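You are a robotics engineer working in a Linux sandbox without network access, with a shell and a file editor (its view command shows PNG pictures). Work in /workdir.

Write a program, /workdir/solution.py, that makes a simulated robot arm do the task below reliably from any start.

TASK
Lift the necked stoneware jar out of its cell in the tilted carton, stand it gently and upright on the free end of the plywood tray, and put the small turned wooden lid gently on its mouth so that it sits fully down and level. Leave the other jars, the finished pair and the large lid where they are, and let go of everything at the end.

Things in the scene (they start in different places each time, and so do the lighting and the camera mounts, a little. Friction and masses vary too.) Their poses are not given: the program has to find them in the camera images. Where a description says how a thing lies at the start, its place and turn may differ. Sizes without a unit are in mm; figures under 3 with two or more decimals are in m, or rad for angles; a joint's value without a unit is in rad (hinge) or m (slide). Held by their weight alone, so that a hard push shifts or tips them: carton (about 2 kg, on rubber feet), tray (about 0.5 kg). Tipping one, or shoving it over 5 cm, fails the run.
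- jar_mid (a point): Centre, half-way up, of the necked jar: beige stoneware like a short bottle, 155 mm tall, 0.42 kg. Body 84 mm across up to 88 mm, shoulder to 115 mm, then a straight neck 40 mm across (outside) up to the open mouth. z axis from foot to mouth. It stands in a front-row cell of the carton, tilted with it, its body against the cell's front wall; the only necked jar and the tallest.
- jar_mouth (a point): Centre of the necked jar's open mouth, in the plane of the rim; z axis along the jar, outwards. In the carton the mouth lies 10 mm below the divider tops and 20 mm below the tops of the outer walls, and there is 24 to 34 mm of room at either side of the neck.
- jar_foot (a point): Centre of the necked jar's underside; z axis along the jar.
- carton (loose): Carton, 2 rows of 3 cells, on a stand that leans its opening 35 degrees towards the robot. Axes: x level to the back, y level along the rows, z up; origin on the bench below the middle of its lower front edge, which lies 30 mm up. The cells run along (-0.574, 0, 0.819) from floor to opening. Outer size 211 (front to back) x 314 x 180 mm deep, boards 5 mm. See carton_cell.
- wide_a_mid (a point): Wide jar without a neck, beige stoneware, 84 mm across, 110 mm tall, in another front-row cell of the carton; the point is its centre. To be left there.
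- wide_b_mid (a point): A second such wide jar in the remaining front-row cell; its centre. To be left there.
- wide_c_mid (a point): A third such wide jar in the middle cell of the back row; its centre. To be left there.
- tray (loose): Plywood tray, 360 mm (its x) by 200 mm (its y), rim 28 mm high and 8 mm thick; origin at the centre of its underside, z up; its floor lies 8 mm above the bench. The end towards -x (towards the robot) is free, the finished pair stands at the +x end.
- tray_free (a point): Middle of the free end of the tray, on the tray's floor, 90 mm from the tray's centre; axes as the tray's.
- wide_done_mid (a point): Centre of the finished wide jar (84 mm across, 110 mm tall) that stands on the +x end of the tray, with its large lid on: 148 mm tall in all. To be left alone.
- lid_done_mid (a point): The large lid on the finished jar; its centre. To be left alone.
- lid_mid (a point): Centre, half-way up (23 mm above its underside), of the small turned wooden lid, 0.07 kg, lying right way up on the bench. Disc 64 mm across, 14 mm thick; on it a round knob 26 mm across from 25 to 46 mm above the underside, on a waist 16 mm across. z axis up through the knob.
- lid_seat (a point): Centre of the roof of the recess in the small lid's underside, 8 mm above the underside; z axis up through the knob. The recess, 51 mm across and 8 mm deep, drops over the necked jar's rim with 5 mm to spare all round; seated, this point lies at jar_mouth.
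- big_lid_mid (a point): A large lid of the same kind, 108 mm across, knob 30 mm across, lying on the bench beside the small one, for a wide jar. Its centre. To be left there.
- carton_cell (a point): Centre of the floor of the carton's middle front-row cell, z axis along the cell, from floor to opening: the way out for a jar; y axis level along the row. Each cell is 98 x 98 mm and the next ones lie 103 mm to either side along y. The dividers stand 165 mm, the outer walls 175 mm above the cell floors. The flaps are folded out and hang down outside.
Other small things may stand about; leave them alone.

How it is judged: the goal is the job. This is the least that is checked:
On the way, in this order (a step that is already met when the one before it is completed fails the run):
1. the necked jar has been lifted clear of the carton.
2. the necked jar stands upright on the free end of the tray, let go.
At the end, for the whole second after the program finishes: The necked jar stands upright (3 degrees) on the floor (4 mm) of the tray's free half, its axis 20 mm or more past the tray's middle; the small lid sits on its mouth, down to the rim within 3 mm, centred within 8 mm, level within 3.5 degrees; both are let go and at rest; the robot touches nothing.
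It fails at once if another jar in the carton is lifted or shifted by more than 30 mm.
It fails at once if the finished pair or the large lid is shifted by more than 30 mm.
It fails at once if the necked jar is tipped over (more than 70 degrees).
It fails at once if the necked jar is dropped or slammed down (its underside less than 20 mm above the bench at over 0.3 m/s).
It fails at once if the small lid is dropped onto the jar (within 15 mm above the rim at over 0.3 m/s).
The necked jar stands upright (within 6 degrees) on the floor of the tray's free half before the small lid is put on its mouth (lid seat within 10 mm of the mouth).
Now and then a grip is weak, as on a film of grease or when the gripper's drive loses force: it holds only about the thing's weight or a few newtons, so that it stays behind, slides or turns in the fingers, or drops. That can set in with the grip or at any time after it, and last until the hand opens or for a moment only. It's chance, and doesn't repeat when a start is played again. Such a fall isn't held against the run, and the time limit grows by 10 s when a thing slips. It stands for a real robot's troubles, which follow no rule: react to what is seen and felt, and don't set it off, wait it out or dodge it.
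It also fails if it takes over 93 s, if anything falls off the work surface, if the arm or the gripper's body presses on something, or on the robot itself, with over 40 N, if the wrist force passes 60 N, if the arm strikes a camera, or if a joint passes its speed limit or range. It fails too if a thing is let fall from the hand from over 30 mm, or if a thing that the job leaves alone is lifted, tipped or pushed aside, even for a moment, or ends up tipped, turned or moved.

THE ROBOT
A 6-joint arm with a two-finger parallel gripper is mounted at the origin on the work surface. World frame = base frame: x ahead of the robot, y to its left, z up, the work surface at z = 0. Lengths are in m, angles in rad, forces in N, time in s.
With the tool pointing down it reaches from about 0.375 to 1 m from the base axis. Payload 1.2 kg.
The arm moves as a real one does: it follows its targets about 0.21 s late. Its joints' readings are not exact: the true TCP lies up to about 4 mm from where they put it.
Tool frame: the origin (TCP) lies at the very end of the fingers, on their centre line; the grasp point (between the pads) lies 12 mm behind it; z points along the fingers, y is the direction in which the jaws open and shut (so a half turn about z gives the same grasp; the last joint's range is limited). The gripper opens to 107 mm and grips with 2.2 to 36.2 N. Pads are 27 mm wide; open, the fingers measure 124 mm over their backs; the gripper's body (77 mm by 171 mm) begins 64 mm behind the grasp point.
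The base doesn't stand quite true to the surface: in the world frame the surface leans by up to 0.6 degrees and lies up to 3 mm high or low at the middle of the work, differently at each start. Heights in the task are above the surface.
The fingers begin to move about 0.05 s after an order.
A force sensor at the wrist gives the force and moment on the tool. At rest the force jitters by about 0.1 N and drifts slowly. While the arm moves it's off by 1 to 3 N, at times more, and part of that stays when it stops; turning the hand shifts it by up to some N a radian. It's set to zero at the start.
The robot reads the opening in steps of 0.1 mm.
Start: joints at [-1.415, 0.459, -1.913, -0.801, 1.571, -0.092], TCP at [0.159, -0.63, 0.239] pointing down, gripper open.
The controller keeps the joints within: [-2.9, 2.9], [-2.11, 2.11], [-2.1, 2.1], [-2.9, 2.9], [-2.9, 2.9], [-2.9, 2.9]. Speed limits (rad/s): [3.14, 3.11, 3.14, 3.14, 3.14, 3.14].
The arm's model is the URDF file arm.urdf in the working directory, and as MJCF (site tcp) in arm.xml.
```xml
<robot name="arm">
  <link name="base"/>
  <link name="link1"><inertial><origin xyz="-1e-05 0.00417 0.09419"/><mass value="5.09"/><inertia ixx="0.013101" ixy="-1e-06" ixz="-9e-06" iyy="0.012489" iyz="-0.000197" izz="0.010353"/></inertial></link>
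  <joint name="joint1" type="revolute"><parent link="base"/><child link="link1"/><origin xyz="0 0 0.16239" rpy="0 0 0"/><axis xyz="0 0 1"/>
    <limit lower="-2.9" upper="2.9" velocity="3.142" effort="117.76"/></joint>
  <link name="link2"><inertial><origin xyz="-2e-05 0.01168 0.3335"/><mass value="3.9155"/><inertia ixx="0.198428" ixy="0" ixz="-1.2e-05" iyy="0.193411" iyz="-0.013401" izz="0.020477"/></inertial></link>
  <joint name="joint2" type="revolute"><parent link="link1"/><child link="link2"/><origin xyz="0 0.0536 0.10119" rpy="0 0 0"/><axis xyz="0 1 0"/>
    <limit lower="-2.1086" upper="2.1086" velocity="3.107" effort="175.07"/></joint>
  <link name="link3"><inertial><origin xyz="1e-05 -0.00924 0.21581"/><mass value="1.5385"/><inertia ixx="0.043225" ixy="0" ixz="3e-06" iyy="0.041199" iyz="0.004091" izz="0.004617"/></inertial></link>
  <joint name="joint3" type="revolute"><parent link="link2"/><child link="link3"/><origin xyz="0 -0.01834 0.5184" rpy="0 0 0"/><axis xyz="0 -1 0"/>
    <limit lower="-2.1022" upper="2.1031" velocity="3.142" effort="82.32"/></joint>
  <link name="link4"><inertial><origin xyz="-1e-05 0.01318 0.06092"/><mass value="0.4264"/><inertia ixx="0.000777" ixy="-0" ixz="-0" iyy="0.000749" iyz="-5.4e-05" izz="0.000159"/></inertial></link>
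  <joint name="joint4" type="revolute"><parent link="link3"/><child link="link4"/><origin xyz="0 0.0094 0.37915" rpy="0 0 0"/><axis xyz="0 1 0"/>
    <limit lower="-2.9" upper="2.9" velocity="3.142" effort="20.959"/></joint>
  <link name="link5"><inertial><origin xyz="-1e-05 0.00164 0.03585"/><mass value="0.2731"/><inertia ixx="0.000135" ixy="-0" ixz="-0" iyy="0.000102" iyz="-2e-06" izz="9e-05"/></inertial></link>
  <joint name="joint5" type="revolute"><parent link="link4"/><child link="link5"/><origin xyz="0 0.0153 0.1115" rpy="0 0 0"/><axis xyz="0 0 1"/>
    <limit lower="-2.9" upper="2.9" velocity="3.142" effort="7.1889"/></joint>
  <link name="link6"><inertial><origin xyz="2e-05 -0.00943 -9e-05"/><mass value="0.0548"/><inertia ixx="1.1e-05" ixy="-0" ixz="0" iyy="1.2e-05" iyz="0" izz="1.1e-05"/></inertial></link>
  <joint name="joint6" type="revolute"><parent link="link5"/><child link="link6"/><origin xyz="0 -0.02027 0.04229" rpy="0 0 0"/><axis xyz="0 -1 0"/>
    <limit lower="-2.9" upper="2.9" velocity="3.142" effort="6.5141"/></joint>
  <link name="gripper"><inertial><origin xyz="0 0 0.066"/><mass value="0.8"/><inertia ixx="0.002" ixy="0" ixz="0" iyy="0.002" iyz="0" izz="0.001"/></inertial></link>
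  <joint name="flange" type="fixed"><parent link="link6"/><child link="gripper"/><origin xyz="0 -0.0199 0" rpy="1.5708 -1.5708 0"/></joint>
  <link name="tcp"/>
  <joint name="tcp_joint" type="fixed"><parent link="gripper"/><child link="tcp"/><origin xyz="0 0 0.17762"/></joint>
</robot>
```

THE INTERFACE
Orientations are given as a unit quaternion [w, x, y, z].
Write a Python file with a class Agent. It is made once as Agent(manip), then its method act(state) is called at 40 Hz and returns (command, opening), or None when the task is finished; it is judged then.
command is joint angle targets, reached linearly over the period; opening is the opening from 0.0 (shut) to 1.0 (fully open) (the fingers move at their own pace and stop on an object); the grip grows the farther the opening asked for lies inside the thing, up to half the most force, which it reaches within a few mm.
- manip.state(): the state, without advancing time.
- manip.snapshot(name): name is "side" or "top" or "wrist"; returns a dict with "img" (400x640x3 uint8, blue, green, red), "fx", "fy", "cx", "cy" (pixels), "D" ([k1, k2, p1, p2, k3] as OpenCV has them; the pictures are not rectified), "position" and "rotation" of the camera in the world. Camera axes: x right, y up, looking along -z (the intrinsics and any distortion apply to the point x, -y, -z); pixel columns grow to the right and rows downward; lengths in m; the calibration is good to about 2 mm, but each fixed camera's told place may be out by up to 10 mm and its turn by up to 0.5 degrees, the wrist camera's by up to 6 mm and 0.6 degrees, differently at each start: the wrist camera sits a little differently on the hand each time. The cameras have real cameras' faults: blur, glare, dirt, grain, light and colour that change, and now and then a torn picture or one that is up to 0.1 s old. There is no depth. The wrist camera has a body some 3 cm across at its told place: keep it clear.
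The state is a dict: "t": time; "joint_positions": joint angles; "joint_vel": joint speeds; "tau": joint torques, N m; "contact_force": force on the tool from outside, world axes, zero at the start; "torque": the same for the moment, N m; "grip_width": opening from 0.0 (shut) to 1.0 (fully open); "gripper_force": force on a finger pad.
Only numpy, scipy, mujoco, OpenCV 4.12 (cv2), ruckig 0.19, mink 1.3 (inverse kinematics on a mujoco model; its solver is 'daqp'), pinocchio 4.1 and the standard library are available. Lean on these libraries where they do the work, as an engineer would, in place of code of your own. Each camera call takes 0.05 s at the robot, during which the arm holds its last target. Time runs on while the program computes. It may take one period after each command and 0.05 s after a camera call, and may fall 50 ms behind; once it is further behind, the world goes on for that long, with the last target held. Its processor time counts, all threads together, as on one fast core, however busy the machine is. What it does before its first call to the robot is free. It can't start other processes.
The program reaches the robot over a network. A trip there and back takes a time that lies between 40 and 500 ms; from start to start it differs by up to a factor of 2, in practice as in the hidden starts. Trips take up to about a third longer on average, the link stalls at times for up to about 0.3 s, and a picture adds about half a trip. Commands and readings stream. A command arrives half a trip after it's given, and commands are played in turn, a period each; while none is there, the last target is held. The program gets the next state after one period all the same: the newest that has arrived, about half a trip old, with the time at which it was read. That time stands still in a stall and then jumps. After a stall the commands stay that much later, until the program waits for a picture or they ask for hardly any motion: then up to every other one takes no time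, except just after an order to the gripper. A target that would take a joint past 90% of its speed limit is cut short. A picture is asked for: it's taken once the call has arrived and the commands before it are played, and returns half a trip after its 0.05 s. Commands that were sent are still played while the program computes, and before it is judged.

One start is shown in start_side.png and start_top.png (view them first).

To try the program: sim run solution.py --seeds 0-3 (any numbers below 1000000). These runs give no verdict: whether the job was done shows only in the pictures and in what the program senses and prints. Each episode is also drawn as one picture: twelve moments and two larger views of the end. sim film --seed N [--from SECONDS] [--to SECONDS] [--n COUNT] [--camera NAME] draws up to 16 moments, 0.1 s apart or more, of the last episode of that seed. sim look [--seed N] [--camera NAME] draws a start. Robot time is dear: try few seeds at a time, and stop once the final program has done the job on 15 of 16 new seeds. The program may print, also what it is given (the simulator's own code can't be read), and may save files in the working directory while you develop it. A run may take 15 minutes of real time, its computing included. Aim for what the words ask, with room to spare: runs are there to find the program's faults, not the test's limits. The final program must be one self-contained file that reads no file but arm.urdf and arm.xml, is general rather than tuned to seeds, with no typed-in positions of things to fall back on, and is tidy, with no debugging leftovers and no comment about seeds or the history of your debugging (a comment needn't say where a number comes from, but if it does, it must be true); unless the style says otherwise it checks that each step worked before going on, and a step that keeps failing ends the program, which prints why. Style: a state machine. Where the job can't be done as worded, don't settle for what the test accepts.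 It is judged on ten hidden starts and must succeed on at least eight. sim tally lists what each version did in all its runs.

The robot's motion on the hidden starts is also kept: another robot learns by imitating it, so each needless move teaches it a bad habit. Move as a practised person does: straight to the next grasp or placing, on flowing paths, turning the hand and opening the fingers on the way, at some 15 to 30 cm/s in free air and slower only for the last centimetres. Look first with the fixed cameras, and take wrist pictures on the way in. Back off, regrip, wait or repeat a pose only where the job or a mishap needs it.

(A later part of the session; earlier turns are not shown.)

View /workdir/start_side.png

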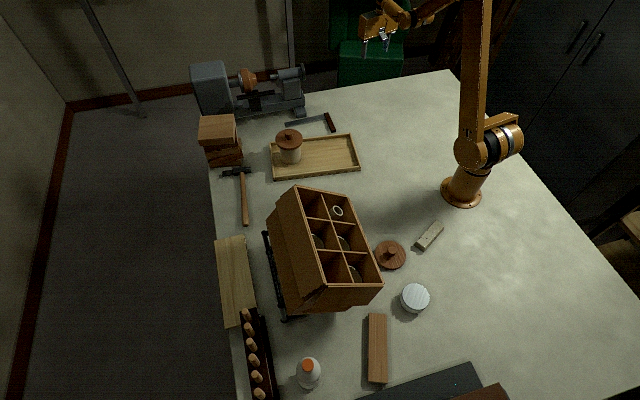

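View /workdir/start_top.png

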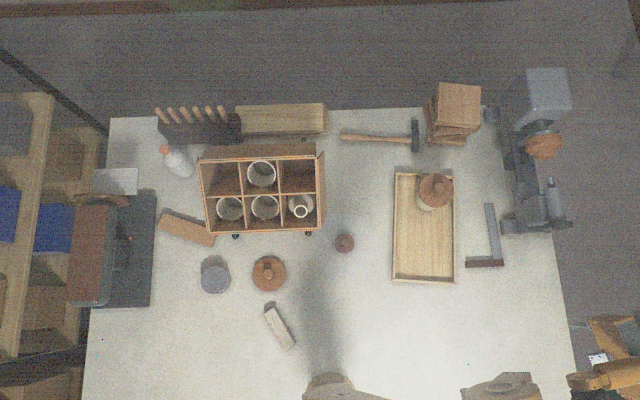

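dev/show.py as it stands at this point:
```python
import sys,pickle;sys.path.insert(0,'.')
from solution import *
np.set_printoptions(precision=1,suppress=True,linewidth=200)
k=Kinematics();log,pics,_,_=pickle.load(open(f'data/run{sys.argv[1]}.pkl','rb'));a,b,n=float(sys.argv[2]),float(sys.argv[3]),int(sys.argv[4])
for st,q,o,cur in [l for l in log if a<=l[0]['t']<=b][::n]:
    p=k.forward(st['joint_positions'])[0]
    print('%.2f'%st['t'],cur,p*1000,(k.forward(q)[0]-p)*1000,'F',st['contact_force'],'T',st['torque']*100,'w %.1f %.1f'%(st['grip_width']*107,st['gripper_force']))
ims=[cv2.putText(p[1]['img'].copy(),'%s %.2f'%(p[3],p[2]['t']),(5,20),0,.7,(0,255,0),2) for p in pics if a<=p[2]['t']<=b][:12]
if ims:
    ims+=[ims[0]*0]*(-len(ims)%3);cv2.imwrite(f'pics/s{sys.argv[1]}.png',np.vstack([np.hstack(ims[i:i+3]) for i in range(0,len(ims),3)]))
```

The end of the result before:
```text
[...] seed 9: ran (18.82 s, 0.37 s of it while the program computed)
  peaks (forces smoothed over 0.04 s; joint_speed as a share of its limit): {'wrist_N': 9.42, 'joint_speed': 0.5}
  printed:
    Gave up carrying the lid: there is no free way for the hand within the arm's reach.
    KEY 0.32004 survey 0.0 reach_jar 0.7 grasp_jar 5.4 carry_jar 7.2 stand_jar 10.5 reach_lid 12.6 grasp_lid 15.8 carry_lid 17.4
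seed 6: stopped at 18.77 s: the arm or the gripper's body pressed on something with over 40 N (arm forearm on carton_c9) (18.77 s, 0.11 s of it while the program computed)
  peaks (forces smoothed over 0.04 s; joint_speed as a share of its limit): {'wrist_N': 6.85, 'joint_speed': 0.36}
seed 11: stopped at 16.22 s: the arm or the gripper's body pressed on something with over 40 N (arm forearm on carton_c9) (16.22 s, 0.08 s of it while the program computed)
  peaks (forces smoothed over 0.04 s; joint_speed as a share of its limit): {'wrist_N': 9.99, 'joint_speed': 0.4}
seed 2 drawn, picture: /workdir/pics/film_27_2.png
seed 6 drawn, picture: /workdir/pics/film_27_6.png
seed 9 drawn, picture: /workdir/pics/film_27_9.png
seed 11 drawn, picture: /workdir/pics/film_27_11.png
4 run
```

View /workdir/pics/film_27_6.png

View /workdir/pics/film_27_2.png

```bash
cd /workdir; python3 dev/show.py 2 16.5 26 7; sim film --seed 2 --from 11 --to 15 --n 4 --camera side
```

View /workdir/pics/s2.png

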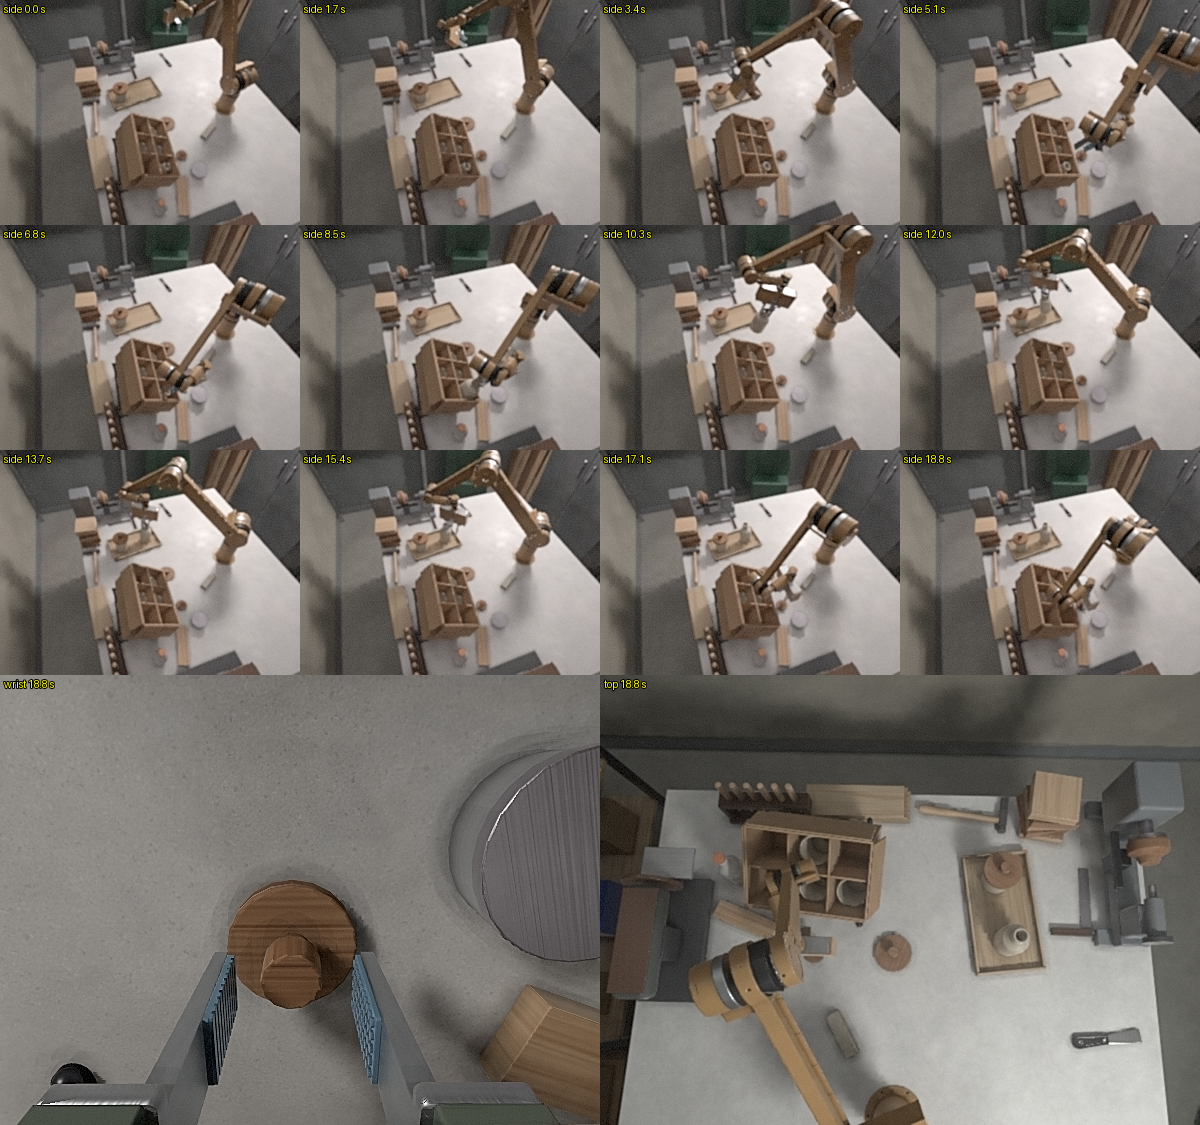

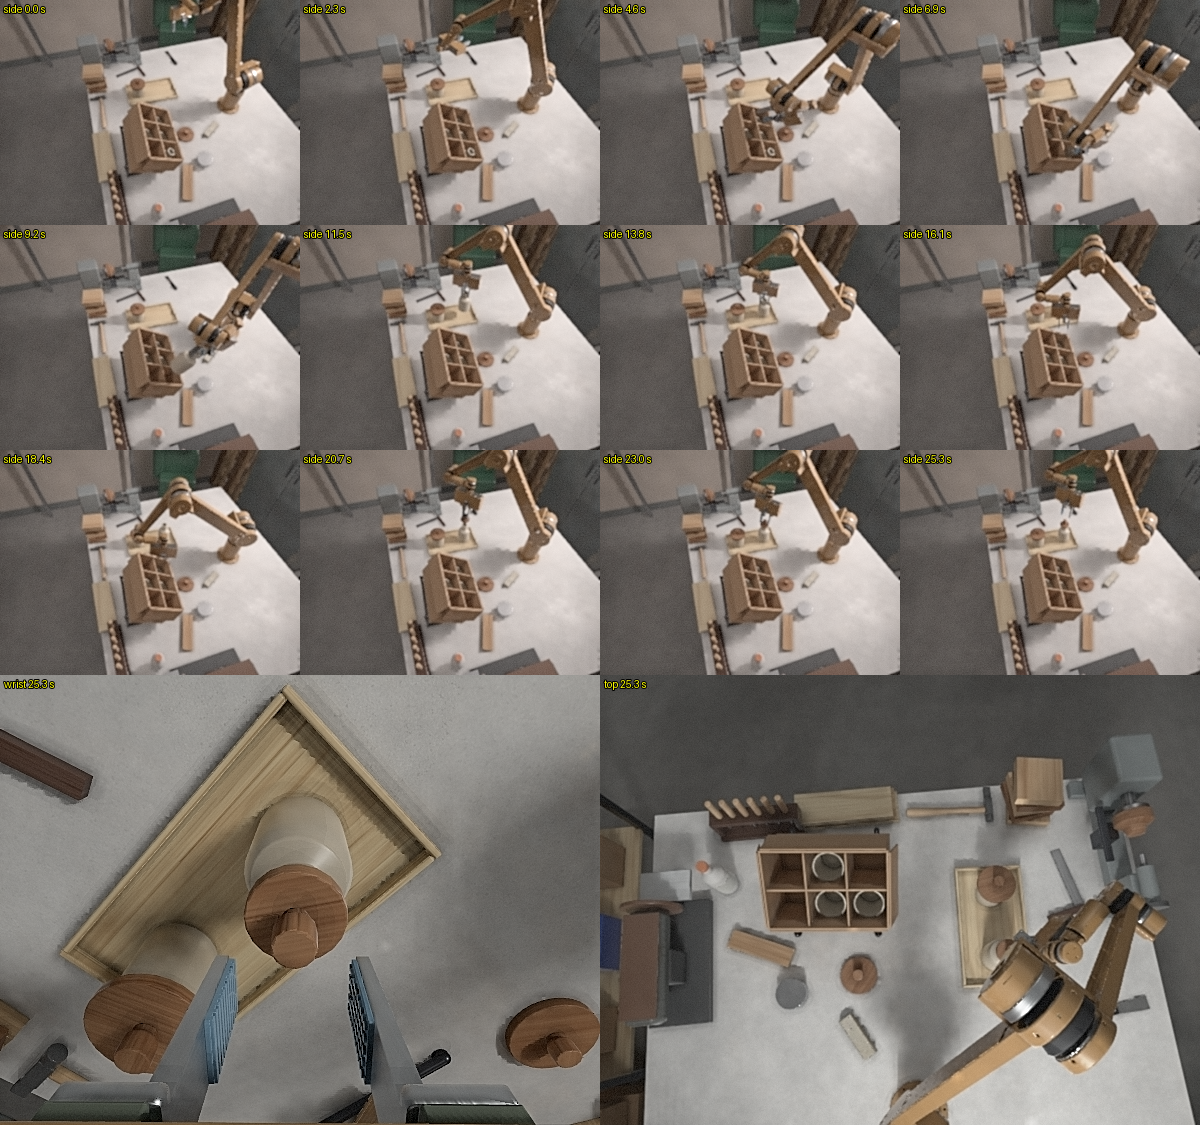

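```text
16.51 grasp_lid [476.2 -49.7  86.2] [ 0.6  1.8 -6.3] F [-0.2 -0.9 -0. ] T [-9.5  3.9  1.1] w 50.0 0.0
17.00 grasp_lid [476.8 -48.1  80.2] [ 1.   1.4 -5.4] F [-0.4 -1.  -0.2] T [-10.9   5.1   2.2] w 50.0 0.0
17.18 grasp_lid [477.2 -47.8  78.8] [  3.5   4.5 -18.6] F [-0.8 -1.   0.1] T [-11.    4.5   1.6] w 50.0 0.0
17.35 grasp_lid [479.1 -45.5  69.6] [  3.4   5.3 -24.7] F [-0.4  0.1  0.1] T [-9.8  5.1  0.8] w 50.0 0.0
17.52 grasp_lid [481.2 -42.2  55.1] [  2.2   4.5 -25.6] F [-0.7 -0.4 -0.1] T [-10.    4.8   1.1] w 50.0 0.0
17.70 grasp_lid [482.6 -39.4  40. ] [  1.3   3.2 -19.4] F [-0.4 -0.9 -0.5] T [-10.4   5.4   0.3] w 50.0 0.0
17.88 grasp_lid [483.4 -37.1  26.4] [ 0.6  1.  -6.1] F [-0.4 -0.4 -0.4] T [-10.8   4.4   1.2] w 50.0 0.0
18.05 grasp_lid [483.7 -36.3  21.3] [ 0.2  0.1 -1. ] F [-0.3 -0.6  0. ] T [-10.9   5.9   1.5] w 50.0 0.0
18.23 grasp_lid [484.1 -36.3  20.8] [-0.2  0.1 -0.6] F [-0.4 -0.7  0.2] T [-10.9   4.7   1.6] w 27.2 0.0
18.56 carry_lid [484.1 -36.2  20.8] [-0.2 -0.1  0.8] F [-0.5 -1.3  5.5] T [-4.9  4.1  1.4] w 25.4 18.1
18.73 carry_lid [484.1 -36.3  20.8] [-1.2 -2.7 16.4] F [ 0.2 -1.2  4.9] T [-8.  -6.4 -0.6] w 25.4 18.1
18.91 carry_lid [483.4 -36.7  25.1] [-2.2 -7.1 40.4] F [-0.1 -0.5 -1.8] T [-12.4   4.3   0.2] w 25.4 18.1
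19.08 carry_lid [482.4 -40.4  46.6] [ -4.5 -12.5  46.2] F [-0.5 -0.9 -1.4] T [-12.5   4.1   1.9] w 25.4 18.1
19.26 carry_lid [480.7 -46.7  74.7] [-10.1 -25.4  43.7] F [-0.7 -1.  -0.6] T [-10.3   5.8   1.2] w 25.4 18.1
19.43 carry_lid [475.8 -59.3 100.4] [-16.2 -41.8  52.7] F [-0.6  0.2 -1.6] T [-10.6   3.5  -0.5] w 25.4 18.1
19.61 carry_lid [467.2 -82.1 129.4] [-18.7 -48.7  58.7] F [-0.3 -1.2 -1.4] T [-10.8   4.3   2.2] w 25.4 18.1
19.78 carry_lid [ 456.2 -110.8  164.2] [-18.6 -48.9  48.1] F [-0.9 -1.1 -0.5] T [-12.2   7.7   1.5] w 25.4 18.1
19.96 carry_lid [ 445.4 -139.6  195.4] [-20.9 -55.   27. ] F [-0.7 -0.  -1.1] T [-9.6  7.   1.4] w 25.4 18.1
20.13 carry_lid [ 433.6 -170.8  215. ] [-23.2 -61.2  11. ] F [-0.4 -0.4 -0.5] T [-8.2  7.3  1. ] w 25.4 18.1
20.31 carry_lid [ 420.  -206.4  223.3] [-19.4 -51.6   5. ] F [-0.3 -1.  -0.3] T [-9.9  9.   0.8] w 25.4 18.1
20.48 carry_lid [ 407.2 -239.9  227.8] [ -9.3 -25.4  -5.1] F [-1.1 -0.4 -0.5] T [-13.2  11.1   2.4] w 25.4 18.1
20.66 carry_lid [ 399.8 -259.   227.7] [ -1.9  -6.3 -16.6] F [-1.  -0.8 -0.2] T [-11.2  13.6   1.8] w 25.4 18.1
20.83 seat_lid [ 398.5 -264.1  218.6] [-0.7 -1.2 -9.5] F [-1.3 -0.8 -0.9] T [-8.7 11.4  3.1] w 25.4 18.1
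21.17 seat_lid [ 398.1 -265.   209.6] [-0.2 -0.4 -5.9] F [-1.  -0.8 -0.5] T [-7.8 10.6  1.3] w 25.4 18.1
21.34 seat_lid [ 398.1 -265.2  208. ] [ -0.2  -0.1 -19.2] F [-1.  -0.7 -0.4] T [-6.8 12.5  1.4] w 25.4 18.1
21.52 seat_lid [ 398.  -265.3  198.3] [ -0.1   0.  -16.4] F [-0.8 -0.8 -0.8] T [-7.9 11.3  2.6] w 25.4 18.1
21.69 seat_lid [ 397.8 -265.2  186.2] [ 0.1 -0.1 -6.8] F [-1.2 -0.8 -0.7] T [-7.5 11.8  1.7] w 25.4 18.1
21.87 seat_lid [ 397.8 -265.3  181.5] [ 0.   0.  -4.6] F [-0.8 -1.  -0.7] T [-7.8 11.6  2.9] w 25.4 18.1
22.04 seat_lid [ 397.9 -265.4  179. ] [-0.   0.1 -4.4] F [-1.  -0.9 -1. ] T [-8.1 11.5  2.3] w 25.4 18.1
22.22 seat_lid [ 397.9 -265.4  176.3] [-0.   0.1 -4.3] F [-0.6 -0.5 -0.6] T [-7.9 10.4  2.5] w 25.4 18.1
22.39 seat_lid [ 397.8 -265.3  173.9] [ 0.  -0.  -4.3] F [-0.9 -1.2  1.6] T [-7.  10.7  2.5] w 25.4 18.1
22.57 seat_lid [ 397.9 -265.4  171.6] [-0.1  0.1  2.1] F [-1.  -0.9 -0.5] T [-6.6  9.7  2.3] w 27.0 0.0
22.91 check [ 397.6 -265.1  173. ] [ 0.1 -0.3  1.3] F [-1.3 -0.8 -0.1] T [-7.4  9.   1.1] w 50.0 0.0
23.08 check [ 397.7 -265.2  173.5] [-1.7 -1.6 13.5] F [-0.9 -0.6 -0.3] T [-7.  10.1  1.6] w 50.0 0.0
23.26 check [ 397.1 -265.6  178. ] [-4.4 -4.1 34.5] F [-1.1 -0.7 -0.8] T [-6.   9.4  1.2] w 50.0 0.0
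23.43 check [ 394.8 -267.8  196. ] [-4.6 -3.9 34.3] F [-0.6 -0.7 -0.3] T [-7.1  9.   2.5] w 50.0 0.0
23.61 check [ 392.  -270.7  219. ] [-2.1 -1.3 13.7] F [-0.5 -0.6  0.4] T [-7.3  7.8  1.9] w 50.0 0.0
23.78 check [ 390.4 -271.9  230.2] [-0.5 -0.1  2.5] F [-1.  -0.8  0.6] T [-6.4  8.   2.6] w 50.0 0.0
picture: /workdir/pics/part_0_2.png
```

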